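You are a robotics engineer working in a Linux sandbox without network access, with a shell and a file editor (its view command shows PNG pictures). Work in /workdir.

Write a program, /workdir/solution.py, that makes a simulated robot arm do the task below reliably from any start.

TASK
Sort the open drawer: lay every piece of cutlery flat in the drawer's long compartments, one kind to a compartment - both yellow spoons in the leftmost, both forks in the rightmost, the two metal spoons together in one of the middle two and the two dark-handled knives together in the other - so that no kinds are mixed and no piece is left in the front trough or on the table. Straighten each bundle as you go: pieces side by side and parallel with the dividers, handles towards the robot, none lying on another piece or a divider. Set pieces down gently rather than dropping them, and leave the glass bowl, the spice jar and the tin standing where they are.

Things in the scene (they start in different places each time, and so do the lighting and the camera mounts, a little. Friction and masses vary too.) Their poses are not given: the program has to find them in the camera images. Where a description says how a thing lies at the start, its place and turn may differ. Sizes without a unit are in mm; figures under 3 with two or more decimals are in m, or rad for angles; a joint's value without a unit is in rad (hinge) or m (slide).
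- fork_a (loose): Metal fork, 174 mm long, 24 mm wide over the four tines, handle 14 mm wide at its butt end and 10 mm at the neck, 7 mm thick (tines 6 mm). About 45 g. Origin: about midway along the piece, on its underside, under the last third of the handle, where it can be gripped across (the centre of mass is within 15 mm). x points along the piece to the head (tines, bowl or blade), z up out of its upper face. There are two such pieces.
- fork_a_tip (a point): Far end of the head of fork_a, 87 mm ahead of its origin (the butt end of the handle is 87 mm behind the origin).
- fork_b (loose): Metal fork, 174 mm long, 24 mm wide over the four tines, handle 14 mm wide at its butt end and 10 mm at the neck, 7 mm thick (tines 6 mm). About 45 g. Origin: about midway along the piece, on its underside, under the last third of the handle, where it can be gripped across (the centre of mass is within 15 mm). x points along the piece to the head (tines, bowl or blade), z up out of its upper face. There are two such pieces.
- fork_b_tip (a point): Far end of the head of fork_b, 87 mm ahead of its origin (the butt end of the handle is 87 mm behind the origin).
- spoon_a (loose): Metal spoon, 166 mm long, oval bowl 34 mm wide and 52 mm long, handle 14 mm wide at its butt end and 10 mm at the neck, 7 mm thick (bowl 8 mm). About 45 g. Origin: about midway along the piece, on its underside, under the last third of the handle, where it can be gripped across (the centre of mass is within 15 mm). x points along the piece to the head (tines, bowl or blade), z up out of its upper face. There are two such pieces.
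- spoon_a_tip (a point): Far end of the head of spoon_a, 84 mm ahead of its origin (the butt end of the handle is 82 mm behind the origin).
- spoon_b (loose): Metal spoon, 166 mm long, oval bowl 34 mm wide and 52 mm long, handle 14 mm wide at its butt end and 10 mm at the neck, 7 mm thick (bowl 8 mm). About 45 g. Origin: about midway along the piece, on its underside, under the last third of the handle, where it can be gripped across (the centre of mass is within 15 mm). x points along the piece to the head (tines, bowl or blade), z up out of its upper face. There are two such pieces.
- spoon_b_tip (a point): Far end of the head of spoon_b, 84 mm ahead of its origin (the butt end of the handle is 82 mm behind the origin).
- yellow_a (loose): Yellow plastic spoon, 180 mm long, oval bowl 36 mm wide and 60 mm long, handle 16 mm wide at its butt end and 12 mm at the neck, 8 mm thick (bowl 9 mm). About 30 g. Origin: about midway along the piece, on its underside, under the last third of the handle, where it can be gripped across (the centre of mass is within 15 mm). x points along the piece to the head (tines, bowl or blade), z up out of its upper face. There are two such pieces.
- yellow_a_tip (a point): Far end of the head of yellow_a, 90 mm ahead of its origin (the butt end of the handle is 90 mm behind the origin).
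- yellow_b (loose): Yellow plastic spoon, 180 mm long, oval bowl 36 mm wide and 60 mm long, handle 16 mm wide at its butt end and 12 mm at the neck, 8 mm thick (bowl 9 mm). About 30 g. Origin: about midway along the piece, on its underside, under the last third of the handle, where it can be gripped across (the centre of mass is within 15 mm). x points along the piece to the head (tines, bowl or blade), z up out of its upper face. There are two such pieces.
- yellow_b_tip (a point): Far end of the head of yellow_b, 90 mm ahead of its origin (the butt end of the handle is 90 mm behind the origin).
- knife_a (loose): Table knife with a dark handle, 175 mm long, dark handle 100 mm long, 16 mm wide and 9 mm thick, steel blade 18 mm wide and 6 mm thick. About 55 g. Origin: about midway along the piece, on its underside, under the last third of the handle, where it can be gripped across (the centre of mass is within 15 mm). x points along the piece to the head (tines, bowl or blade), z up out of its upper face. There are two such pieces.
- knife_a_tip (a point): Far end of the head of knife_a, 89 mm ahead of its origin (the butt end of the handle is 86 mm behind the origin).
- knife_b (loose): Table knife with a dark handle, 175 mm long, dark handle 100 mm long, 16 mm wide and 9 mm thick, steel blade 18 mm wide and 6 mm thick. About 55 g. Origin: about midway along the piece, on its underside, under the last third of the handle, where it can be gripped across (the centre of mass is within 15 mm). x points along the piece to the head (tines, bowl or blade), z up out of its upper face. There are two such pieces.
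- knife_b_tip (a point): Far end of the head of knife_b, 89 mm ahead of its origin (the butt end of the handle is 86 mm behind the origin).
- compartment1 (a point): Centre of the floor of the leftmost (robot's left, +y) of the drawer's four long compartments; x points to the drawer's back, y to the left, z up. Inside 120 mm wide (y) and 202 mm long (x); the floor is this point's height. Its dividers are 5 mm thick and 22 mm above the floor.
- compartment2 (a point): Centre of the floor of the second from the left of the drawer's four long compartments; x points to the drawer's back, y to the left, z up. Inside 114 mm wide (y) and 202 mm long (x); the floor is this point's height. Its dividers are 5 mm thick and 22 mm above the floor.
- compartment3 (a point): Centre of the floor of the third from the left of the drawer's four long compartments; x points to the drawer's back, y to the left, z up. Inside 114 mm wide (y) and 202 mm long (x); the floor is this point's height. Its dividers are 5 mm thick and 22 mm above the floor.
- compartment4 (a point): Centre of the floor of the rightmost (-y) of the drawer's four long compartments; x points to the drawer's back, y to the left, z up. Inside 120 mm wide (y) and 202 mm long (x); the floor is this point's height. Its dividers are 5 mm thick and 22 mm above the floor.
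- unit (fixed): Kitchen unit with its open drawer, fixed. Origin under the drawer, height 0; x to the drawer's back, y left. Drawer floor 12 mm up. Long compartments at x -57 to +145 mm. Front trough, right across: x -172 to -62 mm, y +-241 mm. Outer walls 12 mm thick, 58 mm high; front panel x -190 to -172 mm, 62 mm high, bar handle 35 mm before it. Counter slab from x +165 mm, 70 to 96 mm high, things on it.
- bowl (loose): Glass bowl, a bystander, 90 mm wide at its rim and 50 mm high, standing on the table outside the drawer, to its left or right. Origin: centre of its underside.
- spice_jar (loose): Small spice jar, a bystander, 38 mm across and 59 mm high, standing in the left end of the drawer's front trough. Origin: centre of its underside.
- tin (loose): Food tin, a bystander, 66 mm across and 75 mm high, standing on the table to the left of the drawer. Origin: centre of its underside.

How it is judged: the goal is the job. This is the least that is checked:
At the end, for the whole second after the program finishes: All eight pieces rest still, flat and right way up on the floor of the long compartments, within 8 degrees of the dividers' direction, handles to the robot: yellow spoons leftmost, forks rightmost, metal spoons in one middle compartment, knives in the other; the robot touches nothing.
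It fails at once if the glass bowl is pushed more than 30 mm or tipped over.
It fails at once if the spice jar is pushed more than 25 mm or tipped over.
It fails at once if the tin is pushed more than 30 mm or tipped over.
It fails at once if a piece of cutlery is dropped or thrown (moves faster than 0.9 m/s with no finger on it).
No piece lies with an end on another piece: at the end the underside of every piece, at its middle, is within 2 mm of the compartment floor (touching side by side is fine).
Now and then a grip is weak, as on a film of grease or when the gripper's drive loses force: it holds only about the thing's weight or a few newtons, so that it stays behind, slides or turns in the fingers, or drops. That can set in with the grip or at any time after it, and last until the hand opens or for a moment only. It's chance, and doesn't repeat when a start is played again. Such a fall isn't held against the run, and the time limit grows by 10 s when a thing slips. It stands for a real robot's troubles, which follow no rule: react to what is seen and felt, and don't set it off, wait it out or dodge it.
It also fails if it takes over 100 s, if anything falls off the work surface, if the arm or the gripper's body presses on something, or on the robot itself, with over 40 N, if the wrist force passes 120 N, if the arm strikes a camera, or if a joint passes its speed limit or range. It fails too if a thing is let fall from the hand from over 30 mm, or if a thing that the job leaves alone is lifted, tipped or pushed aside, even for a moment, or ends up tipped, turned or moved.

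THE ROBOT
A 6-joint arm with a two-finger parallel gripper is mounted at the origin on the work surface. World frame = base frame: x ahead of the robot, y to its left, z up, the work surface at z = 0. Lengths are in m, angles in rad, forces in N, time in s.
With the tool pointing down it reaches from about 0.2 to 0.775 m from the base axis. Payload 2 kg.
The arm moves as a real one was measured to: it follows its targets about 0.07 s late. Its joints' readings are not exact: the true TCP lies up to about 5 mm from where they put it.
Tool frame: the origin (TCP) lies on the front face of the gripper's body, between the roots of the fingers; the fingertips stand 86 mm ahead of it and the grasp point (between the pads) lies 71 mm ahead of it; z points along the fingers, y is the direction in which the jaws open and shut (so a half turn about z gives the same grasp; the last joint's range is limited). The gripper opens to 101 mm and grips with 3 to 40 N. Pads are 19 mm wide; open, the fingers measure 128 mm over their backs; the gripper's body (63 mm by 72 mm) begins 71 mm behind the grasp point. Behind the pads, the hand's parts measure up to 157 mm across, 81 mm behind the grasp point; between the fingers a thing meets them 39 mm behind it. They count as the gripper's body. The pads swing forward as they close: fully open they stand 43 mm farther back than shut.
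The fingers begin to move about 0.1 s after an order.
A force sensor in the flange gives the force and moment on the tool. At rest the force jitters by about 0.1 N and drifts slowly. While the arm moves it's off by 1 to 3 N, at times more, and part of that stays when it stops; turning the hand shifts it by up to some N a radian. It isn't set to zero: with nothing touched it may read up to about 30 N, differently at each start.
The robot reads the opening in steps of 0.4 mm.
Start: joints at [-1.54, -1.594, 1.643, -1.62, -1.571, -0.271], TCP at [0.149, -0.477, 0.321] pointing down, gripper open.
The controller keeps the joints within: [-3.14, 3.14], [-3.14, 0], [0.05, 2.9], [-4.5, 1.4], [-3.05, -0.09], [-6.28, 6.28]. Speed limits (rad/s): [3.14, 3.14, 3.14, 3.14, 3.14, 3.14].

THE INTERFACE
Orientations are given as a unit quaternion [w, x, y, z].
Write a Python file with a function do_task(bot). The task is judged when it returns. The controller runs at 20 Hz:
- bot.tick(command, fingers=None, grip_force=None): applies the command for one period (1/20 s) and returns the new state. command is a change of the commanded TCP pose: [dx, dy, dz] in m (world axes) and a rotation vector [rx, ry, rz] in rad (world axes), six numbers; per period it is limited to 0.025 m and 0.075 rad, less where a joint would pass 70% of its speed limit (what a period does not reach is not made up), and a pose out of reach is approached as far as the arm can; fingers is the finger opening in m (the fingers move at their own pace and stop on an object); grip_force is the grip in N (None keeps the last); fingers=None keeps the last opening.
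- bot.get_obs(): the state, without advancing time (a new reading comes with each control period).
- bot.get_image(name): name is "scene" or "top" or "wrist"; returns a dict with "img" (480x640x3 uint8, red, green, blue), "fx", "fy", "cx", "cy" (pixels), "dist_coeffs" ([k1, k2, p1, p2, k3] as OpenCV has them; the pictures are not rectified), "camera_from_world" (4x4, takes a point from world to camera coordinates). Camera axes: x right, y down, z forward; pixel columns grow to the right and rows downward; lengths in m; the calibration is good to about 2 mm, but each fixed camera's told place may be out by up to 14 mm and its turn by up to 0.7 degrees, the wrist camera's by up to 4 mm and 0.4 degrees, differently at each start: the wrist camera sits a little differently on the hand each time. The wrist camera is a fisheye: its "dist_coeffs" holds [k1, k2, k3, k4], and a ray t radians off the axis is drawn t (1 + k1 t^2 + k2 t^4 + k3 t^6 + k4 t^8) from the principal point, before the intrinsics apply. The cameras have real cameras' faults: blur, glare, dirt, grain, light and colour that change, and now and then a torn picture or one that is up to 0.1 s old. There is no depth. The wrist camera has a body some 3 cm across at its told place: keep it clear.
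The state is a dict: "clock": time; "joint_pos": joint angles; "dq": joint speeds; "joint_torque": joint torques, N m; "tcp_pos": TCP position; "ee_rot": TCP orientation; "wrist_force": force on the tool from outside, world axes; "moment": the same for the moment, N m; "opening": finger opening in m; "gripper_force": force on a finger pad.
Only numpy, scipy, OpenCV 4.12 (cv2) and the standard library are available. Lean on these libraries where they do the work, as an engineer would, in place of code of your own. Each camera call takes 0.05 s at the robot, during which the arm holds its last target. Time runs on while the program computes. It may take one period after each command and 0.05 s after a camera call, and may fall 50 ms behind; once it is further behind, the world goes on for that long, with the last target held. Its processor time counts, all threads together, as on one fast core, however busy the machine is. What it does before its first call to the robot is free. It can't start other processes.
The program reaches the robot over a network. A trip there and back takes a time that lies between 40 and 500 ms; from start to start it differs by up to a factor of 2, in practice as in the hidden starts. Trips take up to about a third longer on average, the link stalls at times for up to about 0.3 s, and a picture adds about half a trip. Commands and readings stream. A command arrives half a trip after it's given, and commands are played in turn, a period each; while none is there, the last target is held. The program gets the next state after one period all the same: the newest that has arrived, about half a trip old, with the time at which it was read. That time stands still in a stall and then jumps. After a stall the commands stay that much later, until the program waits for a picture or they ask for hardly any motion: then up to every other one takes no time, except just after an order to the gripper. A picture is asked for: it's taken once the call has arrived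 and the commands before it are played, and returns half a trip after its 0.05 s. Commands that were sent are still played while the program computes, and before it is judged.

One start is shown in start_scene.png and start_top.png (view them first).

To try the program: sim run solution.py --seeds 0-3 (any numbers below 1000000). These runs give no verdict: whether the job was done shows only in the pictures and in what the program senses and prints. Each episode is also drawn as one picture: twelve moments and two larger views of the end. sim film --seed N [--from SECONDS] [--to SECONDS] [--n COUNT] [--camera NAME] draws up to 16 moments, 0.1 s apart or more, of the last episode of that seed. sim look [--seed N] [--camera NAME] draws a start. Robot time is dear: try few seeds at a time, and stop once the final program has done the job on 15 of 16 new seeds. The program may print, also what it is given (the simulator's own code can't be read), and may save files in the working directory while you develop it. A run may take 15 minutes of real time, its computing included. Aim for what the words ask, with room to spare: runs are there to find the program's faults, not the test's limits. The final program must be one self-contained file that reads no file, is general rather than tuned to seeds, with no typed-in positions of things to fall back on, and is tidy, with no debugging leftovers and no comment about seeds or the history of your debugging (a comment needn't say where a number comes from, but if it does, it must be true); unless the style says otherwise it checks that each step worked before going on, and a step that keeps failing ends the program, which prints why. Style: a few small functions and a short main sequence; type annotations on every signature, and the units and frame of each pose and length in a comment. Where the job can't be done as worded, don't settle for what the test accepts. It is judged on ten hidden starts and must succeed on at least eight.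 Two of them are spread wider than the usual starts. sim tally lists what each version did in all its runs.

```bash
cd /workdir; ls -la; sim --help; sim run --help; nproc; python3 -V
```

View /workdir/start_scene.png

View /workdir/start_top.png

```text
total 628
drwxr-xr-x  3 agent agent   4096 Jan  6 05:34 .
drwxr-xr-x 23 root  root    4096 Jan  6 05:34 ..
drwxr-xr-x  2 agent agent   4096 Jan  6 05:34 pics
-rw-r--r--  1 agent agent 315539 Jan  1  1970 start_scene.png
-rw-r--r--  1 agent agent 310070 Jan  1  1970 start_top.png
usage: sim [-h] {run,look,film,tally} ...

positional arguments:
  {run,look,film,tally}

options:
  -h, --help            show this help message and exit
usage: sim run [-h] [--seeds SEEDS] [--film] program

positional arguments:
  program

options:
  -h, --help     show this help message and exit
  --seeds SEEDS
  --film
4
Python 3.13.15
```

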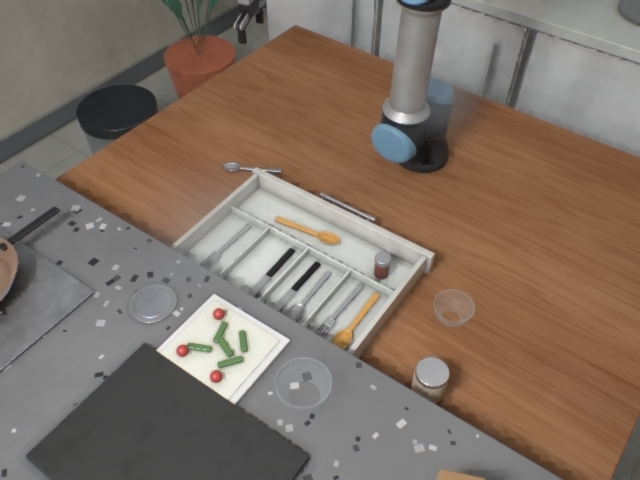

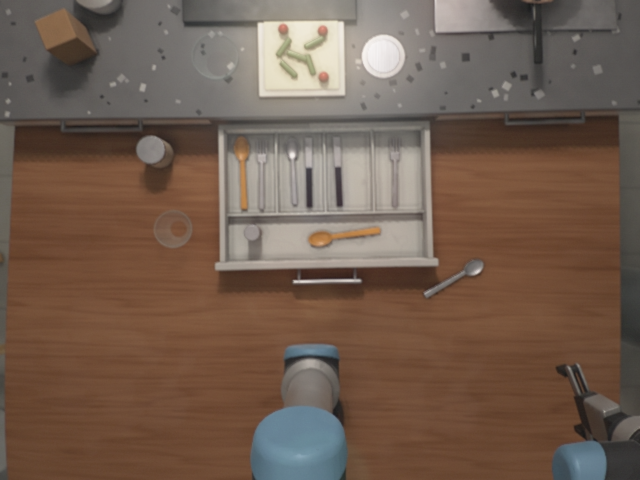

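```bash
cd /workdir; sim look --help; sim film --help; for s in 0 1 2 3 4 5 6 7 8 9 10 11; do sim look --seed $s --camera top; done; sim look --seed 0 --camera wrist; ls pics
```

```text
usage: sim look [-h] [--seed SEED] [--camera CAMERA]

options:
  -h, --help       show this help message and exit
  --seed SEED
  --camera CAMERA
usage: sim film [-h] [--seed SEED] [--from START] [--to STOP] [--n N]
                [--camera CAMERA]

options:
  -h, --help       show this help message and exit
  --seed SEED
  --from START
  --to STOP
  --n N
  --camera CAMERA
picture: /workdir/pics/look_1.png
picture: /workdir/pics/look_2.png
picture: /workdir/pics/look_3.png
picture: /workdir/pics/look_4.png
picture: /workdir/pics/look_5.png
picture: /workdir/pics/look_6.png
picture: /workdir/pics/look_7.png
picture: /workdir/pics/look_8.png
picture: /workdir/pics/look_9.png
picture: /workdir/pics/look_10.png
picture: /workdir/pics/look_11.png
picture: /workdir/pics/look_12.png
picture: /workdir/pics/look_13.png
look_1.png
look_10.png
look_11.png
look_12.png
look_13.png
look_2.png
look_3.png
look_4.png
look_5.png
look_6.png
look_7.png
look_8.png
look_9.png
```

```bash
cd /workdir; python3 -c "
import cv2,numpy as np
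ims=[cv2.imread(f'pics/look_{i}.png') for i in range(1,13)]
print(ims[0].shape)
ims=[cv2.resize(i[70:350,110:530],None,fx=1.4,fy=1.4,interpolation=cv2.INTER_CUBIC) for i in ims]
cv2.imwrite('m.png',np.vstack([np.hstack(ims[i:i+3]) for i in range(0,12,3)]))"
```

View /workdir/m.png

View /workdir/pics/look_13.png

```text
(480, 640, 3)
```

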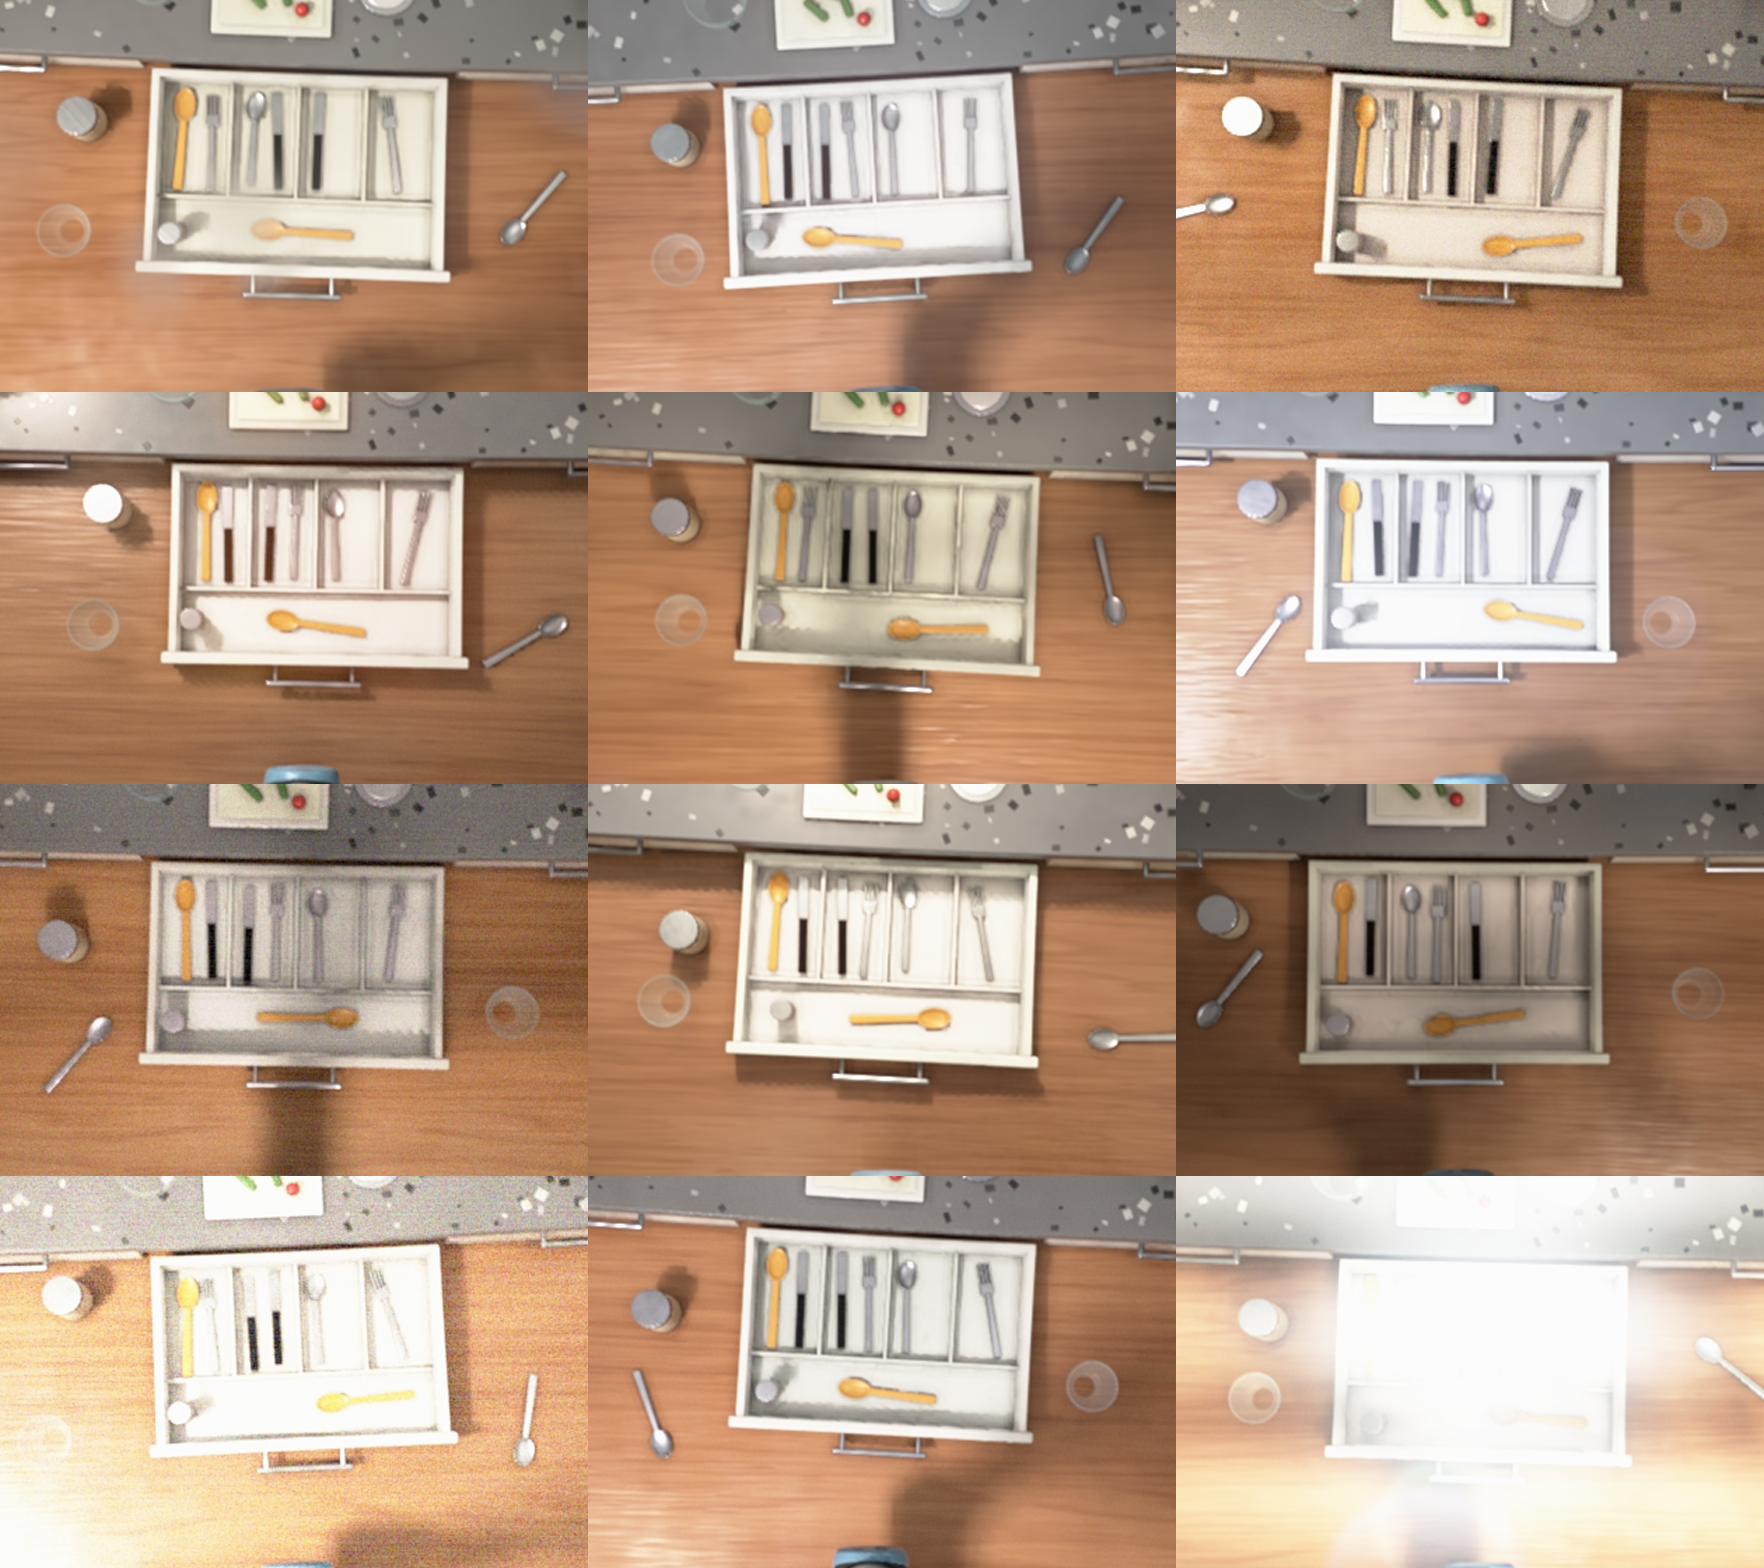

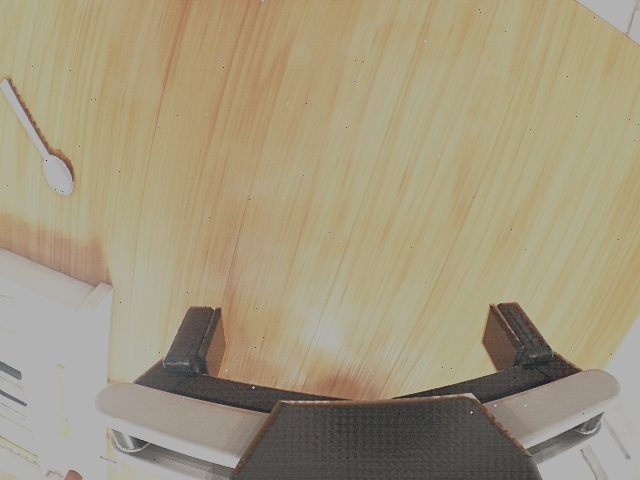

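```bash
cd /workdir; mkdir -p data; cat > probe0.py <<'E'
import numpy as np, cv2, time, os
from scipy.spatial.transform import Rotation as R
def do_task(bot):
    np.set_printoptions(precision=4,suppress=True)
    o=bot.get_obs(); print(o, os.getcwd())
    T=np.eye(4); T[:3,:3]=R.from_quat(o['ee_rot'],scalar_first=True).as_matrix(); T[:3,3]=o['tcp_pos']; print(T)
    for n in ['top','scene','wrist']:
        im=bot.get_image(n); print(n,bot.get_obs()['clock'],{k:v for k,v in im.items() if k not in('img','camera_from_world')})
        W=np.linalg.inv(im['camera_from_world']); print(W)
    print(np.linalg.inv(T)@W)
    for i in range(40):
        o=bot.tick([0.005 if i<10 else 0,0,0,0,0,0],fingers=0.0,grip_force=20); print(i,round(o['clock'],3),np.array(o['tcp_pos']),o['opening'],o['gripper_force'],np.array(o['wrist_force']))
    cv2.imwrite('data/closed.png',bot.get_image('wrist')['img'][...,::-1])
E
time sim run probe0.py --seeds 0
```

```text
seed 0: ran (4.28 s)
  peaks (forces smoothed over 0.04 s; joint_speed as a share of its limit): {'wrist_N': 1.1, 'joint_speed': 0.07}
  printed:
    {'clock': 0.0, 'joint_pos': array([-1.5403, -1.5939,  1.6434, -1.6203, -1.5708, -0.2713]), 'dq': array([ 0.0006, -0.0008, -0.0017, -0.0008, -0.0017, -0.0002]), 'joint_torque': array([  0.0228, -21.4427, -22.5203,  -2.434 ,   0.0017,   0.0104]), 'tcp_pos': array([ 0.1486, -0.4774,  0.3212]), 'ee_rot': array([-0.    ,  0.8054, -0.5928, -0.    ]), 'wrist_force': array([  8.6834,  16.3453, -27.3565]), 'moment': array([ 0.5554, -0.0289,  0.1596]), 'gripper_force': 0.0, 'opening': 0.100958} /workdir
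    [[ 0.2973 -0.9548 -0.      0.1486]
     [-0.9548 -0.2973  0.     -0.4774]
     [-0.     -0.     -1.      0.3212]
     [ 0.      0.      0.      1.    ]]
    top 0.175 {'fx': 479.2, 'fy': 479.2, 'cx': 321.4, 'cy': 210.7, 'dist_coeffs': array([ 0.16, -0.22,  0.  ,  0.  ,  0.  ])}
    [[-0.013  -0.9979  0.0638  0.4365]
     [-0.9999  0.0129 -0.0023 -0.004 ]
     [ 0.0014 -0.0639 -0.998   1.2115]
     [ 0.      0.      0.      1.    ]]
    scene 0.4167 {'fx': 605.8, 'fy': 605.8, 'cx': 314.7, 'cy': 251.4, 'dist_coeffs': array([0.0078, 0.    , 0.    , 0.    , 0.    ])}
    [[-0.6057  0.5958 -0.5274  1.2403]
     [ 0.7956  0.4649 -0.3885  0.5695]
     [ 0.0137 -0.6549 -0.7556  1.1227]
     [ 0.      0.      0.      1.    ]]
    wrist 0.6667 {'fx': 419.3, 'fy': 419.0, 'cx': 319.5, 'cy': 239.5, 'dist_coeffs': array([-0.012,  0.   ,  0.   ,  0.   ])}
    [[-0.9545 -0.2744 -0.1166  0.1878]
     [-0.2982  0.8788  0.3725 -0.5576]
     [ 0.0003  0.3903 -0.9207  0.4087]
     [ 0.      0.      0.      1.    ]]
    [[ 0.0009 -0.9207 -0.3903  0.0883]
     [ 1.      0.0008  0.0006 -0.0135]
     [-0.0003 -0.3903  0.9207 -0.0876]
     [ 0.      0.      0.      1.    ]]
    0 0.717 [ 0.1486 -0.4774  0.3212] 0.100958 0.0 [  8.7051  16.384  -27.2978]
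    1 0.767 [ 0.1486 -0.4774  0.3212] 0.100958 0.0 [  8.6092  16.2501 -27.414 ]
    2 0.808 [ 0.1486 -0.4774  0.3212] 0.100958 0.0 [  8.7742  16.1744 -27.3153]
    3 0.858 [ 0.1497 -0.4774  0.3212] 0.100958 0.0 [  7.5457  15.2815 -27.3629]
    4 0.917 [ 0.1542 -0.4774  0.3212] 0.099899 0.0 [  7.7123  16.1344 -28.3572]
    5 0.967 [ 0.159  -0.4774  0.3211] 0.09707500000000001 0.0 [  7.5085  16.0615 -28.4057]
    6 1.017 [ 0.1641 -0.4774  0.3212] 0.093192 0.0 [  8.7156  16.6117 -27.8451]
    7 1.067 [ 0.1691 -0.4774  0.3212] 0.088603 0.0 [  7.9835  17.1826 -27.4813]
    8 1.117 [ 0.1741 -0.4774  0.3212] 0.082955 0.0 [  7.4928  17.0098 -28.1131]
    9 1.167 [ 0.1791 -0.4774  0.3212] 0.076601 0.0 [  8.1594  16.4489 -27.8412]
    10 1.208 [ 0.1833 -0.4774  0.3212] 0.0706 0.0 [  8.8721  17.2084 -27.9455]
    11 1.267 [ 0.1891 -0.4774  0.3212] 0.061422000000000004 0.0 [  7.9376  16.4504 -27.2649]
    12 1.317 [ 0.1941 -0.4774  0.3212] 0.053303 0.0 [  7.0159  16.7892 -28.0341]
    13 1.358 [ 0.1973 -0.4774  0.3213] 0.04589 0.0 [  9.2073  17.1096 -27.8547]
    14 1.408 [ 0.1985 -0.4774  0.3212] 0.037771 0.0 [  8.6026  17.2372 -28.3712]
    15 1.458 [ 0.1987 -0.4774  0.3212] 0.031064 0.0 [  8.1285  16.8581 -28.4016]
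    16 1.517 [ 0.1987 -0.4774  0.3212] 0.023651000000000002 0.0 [  8.0568  16.9962 -28.0512]
    17 1.558 [ 0.1987 -0.4774  0.3212] 0.018356 0.0 [  7.9282  16.8711 -28.1375]
    18 1.617 [ 0.1986 -0.4774  0.3212] 0.010943000000000001 0.0 [  8.0445  16.8276 -28.0246]
    19 1.667 [ 0.1986 -0.4774  0.3212] 0.004942 0.0 [  8.2893  17.0179 -28.064 ]
    20 1.717 [ 0.1986 -0.4774  0.3212] 0.000353 0.0 [  8.3117  17.134  -27.9309]
    21 1.767 [ 0.1986 -0.4774  0.3212] 0.0 0.0 [  8.2218  16.919  -28.0455]
    22 1.808 [ 0.1986 -0.4774  0.3212] -0.0 0.0 [  8.2455  17.1165 -28.0088]
    23 1.867 [ 0.1986 -0.4774  0.3212] -0.0 0.0 [  8.2599  17.0297 -27.95  ]
    24 1.917 [ 0.1986 -0.4774  0.3212] -0.0 0.0 [  8.2504  16.9237 -27.9444]
    25 1.967 [ 0.1986 -0.4774  0.3212] -0.0 0.0 [  8.2596  17.0056 -27.9771]
    26 2.017 [ 0.1986 -0.4774  0.3212] -0.0 0.0 [  8.1826  17.08   -27.8914]
    27 2.058 [ 0.1986 -0.4774  0.3212] -0.0 0.0 [  8.2472  17.1348 -27.9982]
    28 2.108 [ 0.1986 -0.4774  0.3212] -0.0 0.0 [  8.1041  17.0409 -28.0549]
    29 2.167 [ 0.1986 -0.4774  0.3212] -0.0 0.0 [  8.1285  17.0454 -28.0485]
    30 2.217 [ 0.1986 -0.4774  0.3212] -0.0 0.0 [  8.1783  17.0712 -28.0766]
    31 2.267 [ 0.1986 -0.4774  0.3212] -0.0 0.0 [  8.1854  16.9394 -27.9473]
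    32 2.308 [ 0.1986 -0.4774  0.3212] -0.0 0.0 [  8.1947  17.0943 -28.1498]
    33 2.367 [ 0.1986 -0.4774  0.3212] -0.0 0.0 [  8.0344  17.1984 -28.1711]
    34 2.417 [ 0.1986 -0.4774  0.3212] -0.0 0.0 [  8.1754  16.9821 -28.3187]
    35 2.467 [ 0.1986 -0.4774  0.3212] -0.0 0.0 [  8.3023  17.1363 -28.0777]
    36 2.517 [ 0.1986 -0.4774  0.3212] -0.0 0.0 [  8.2614  17.0666 -28.0722]
    37 2.567 [ 0.1986 -0.4774  0.3212] -0.0 0.0 [  8.263   16.9562 -28.0374]
    38 2.617 [ 0.1986 -0.4774  0.3212] -0.0 0.0 [  8.2657  17.0899 -28.1165]
    39 2.658 [ 0.1986 -0.4774  0.3212] -0.0 0.0 [  8.252   17.1329 -27.9832]
seed 0 drawn, picture: /workdir/pics/film_1_0.png
1 run

real	0m7.001s
user	0m0.026s
sys	0m0.012s
```

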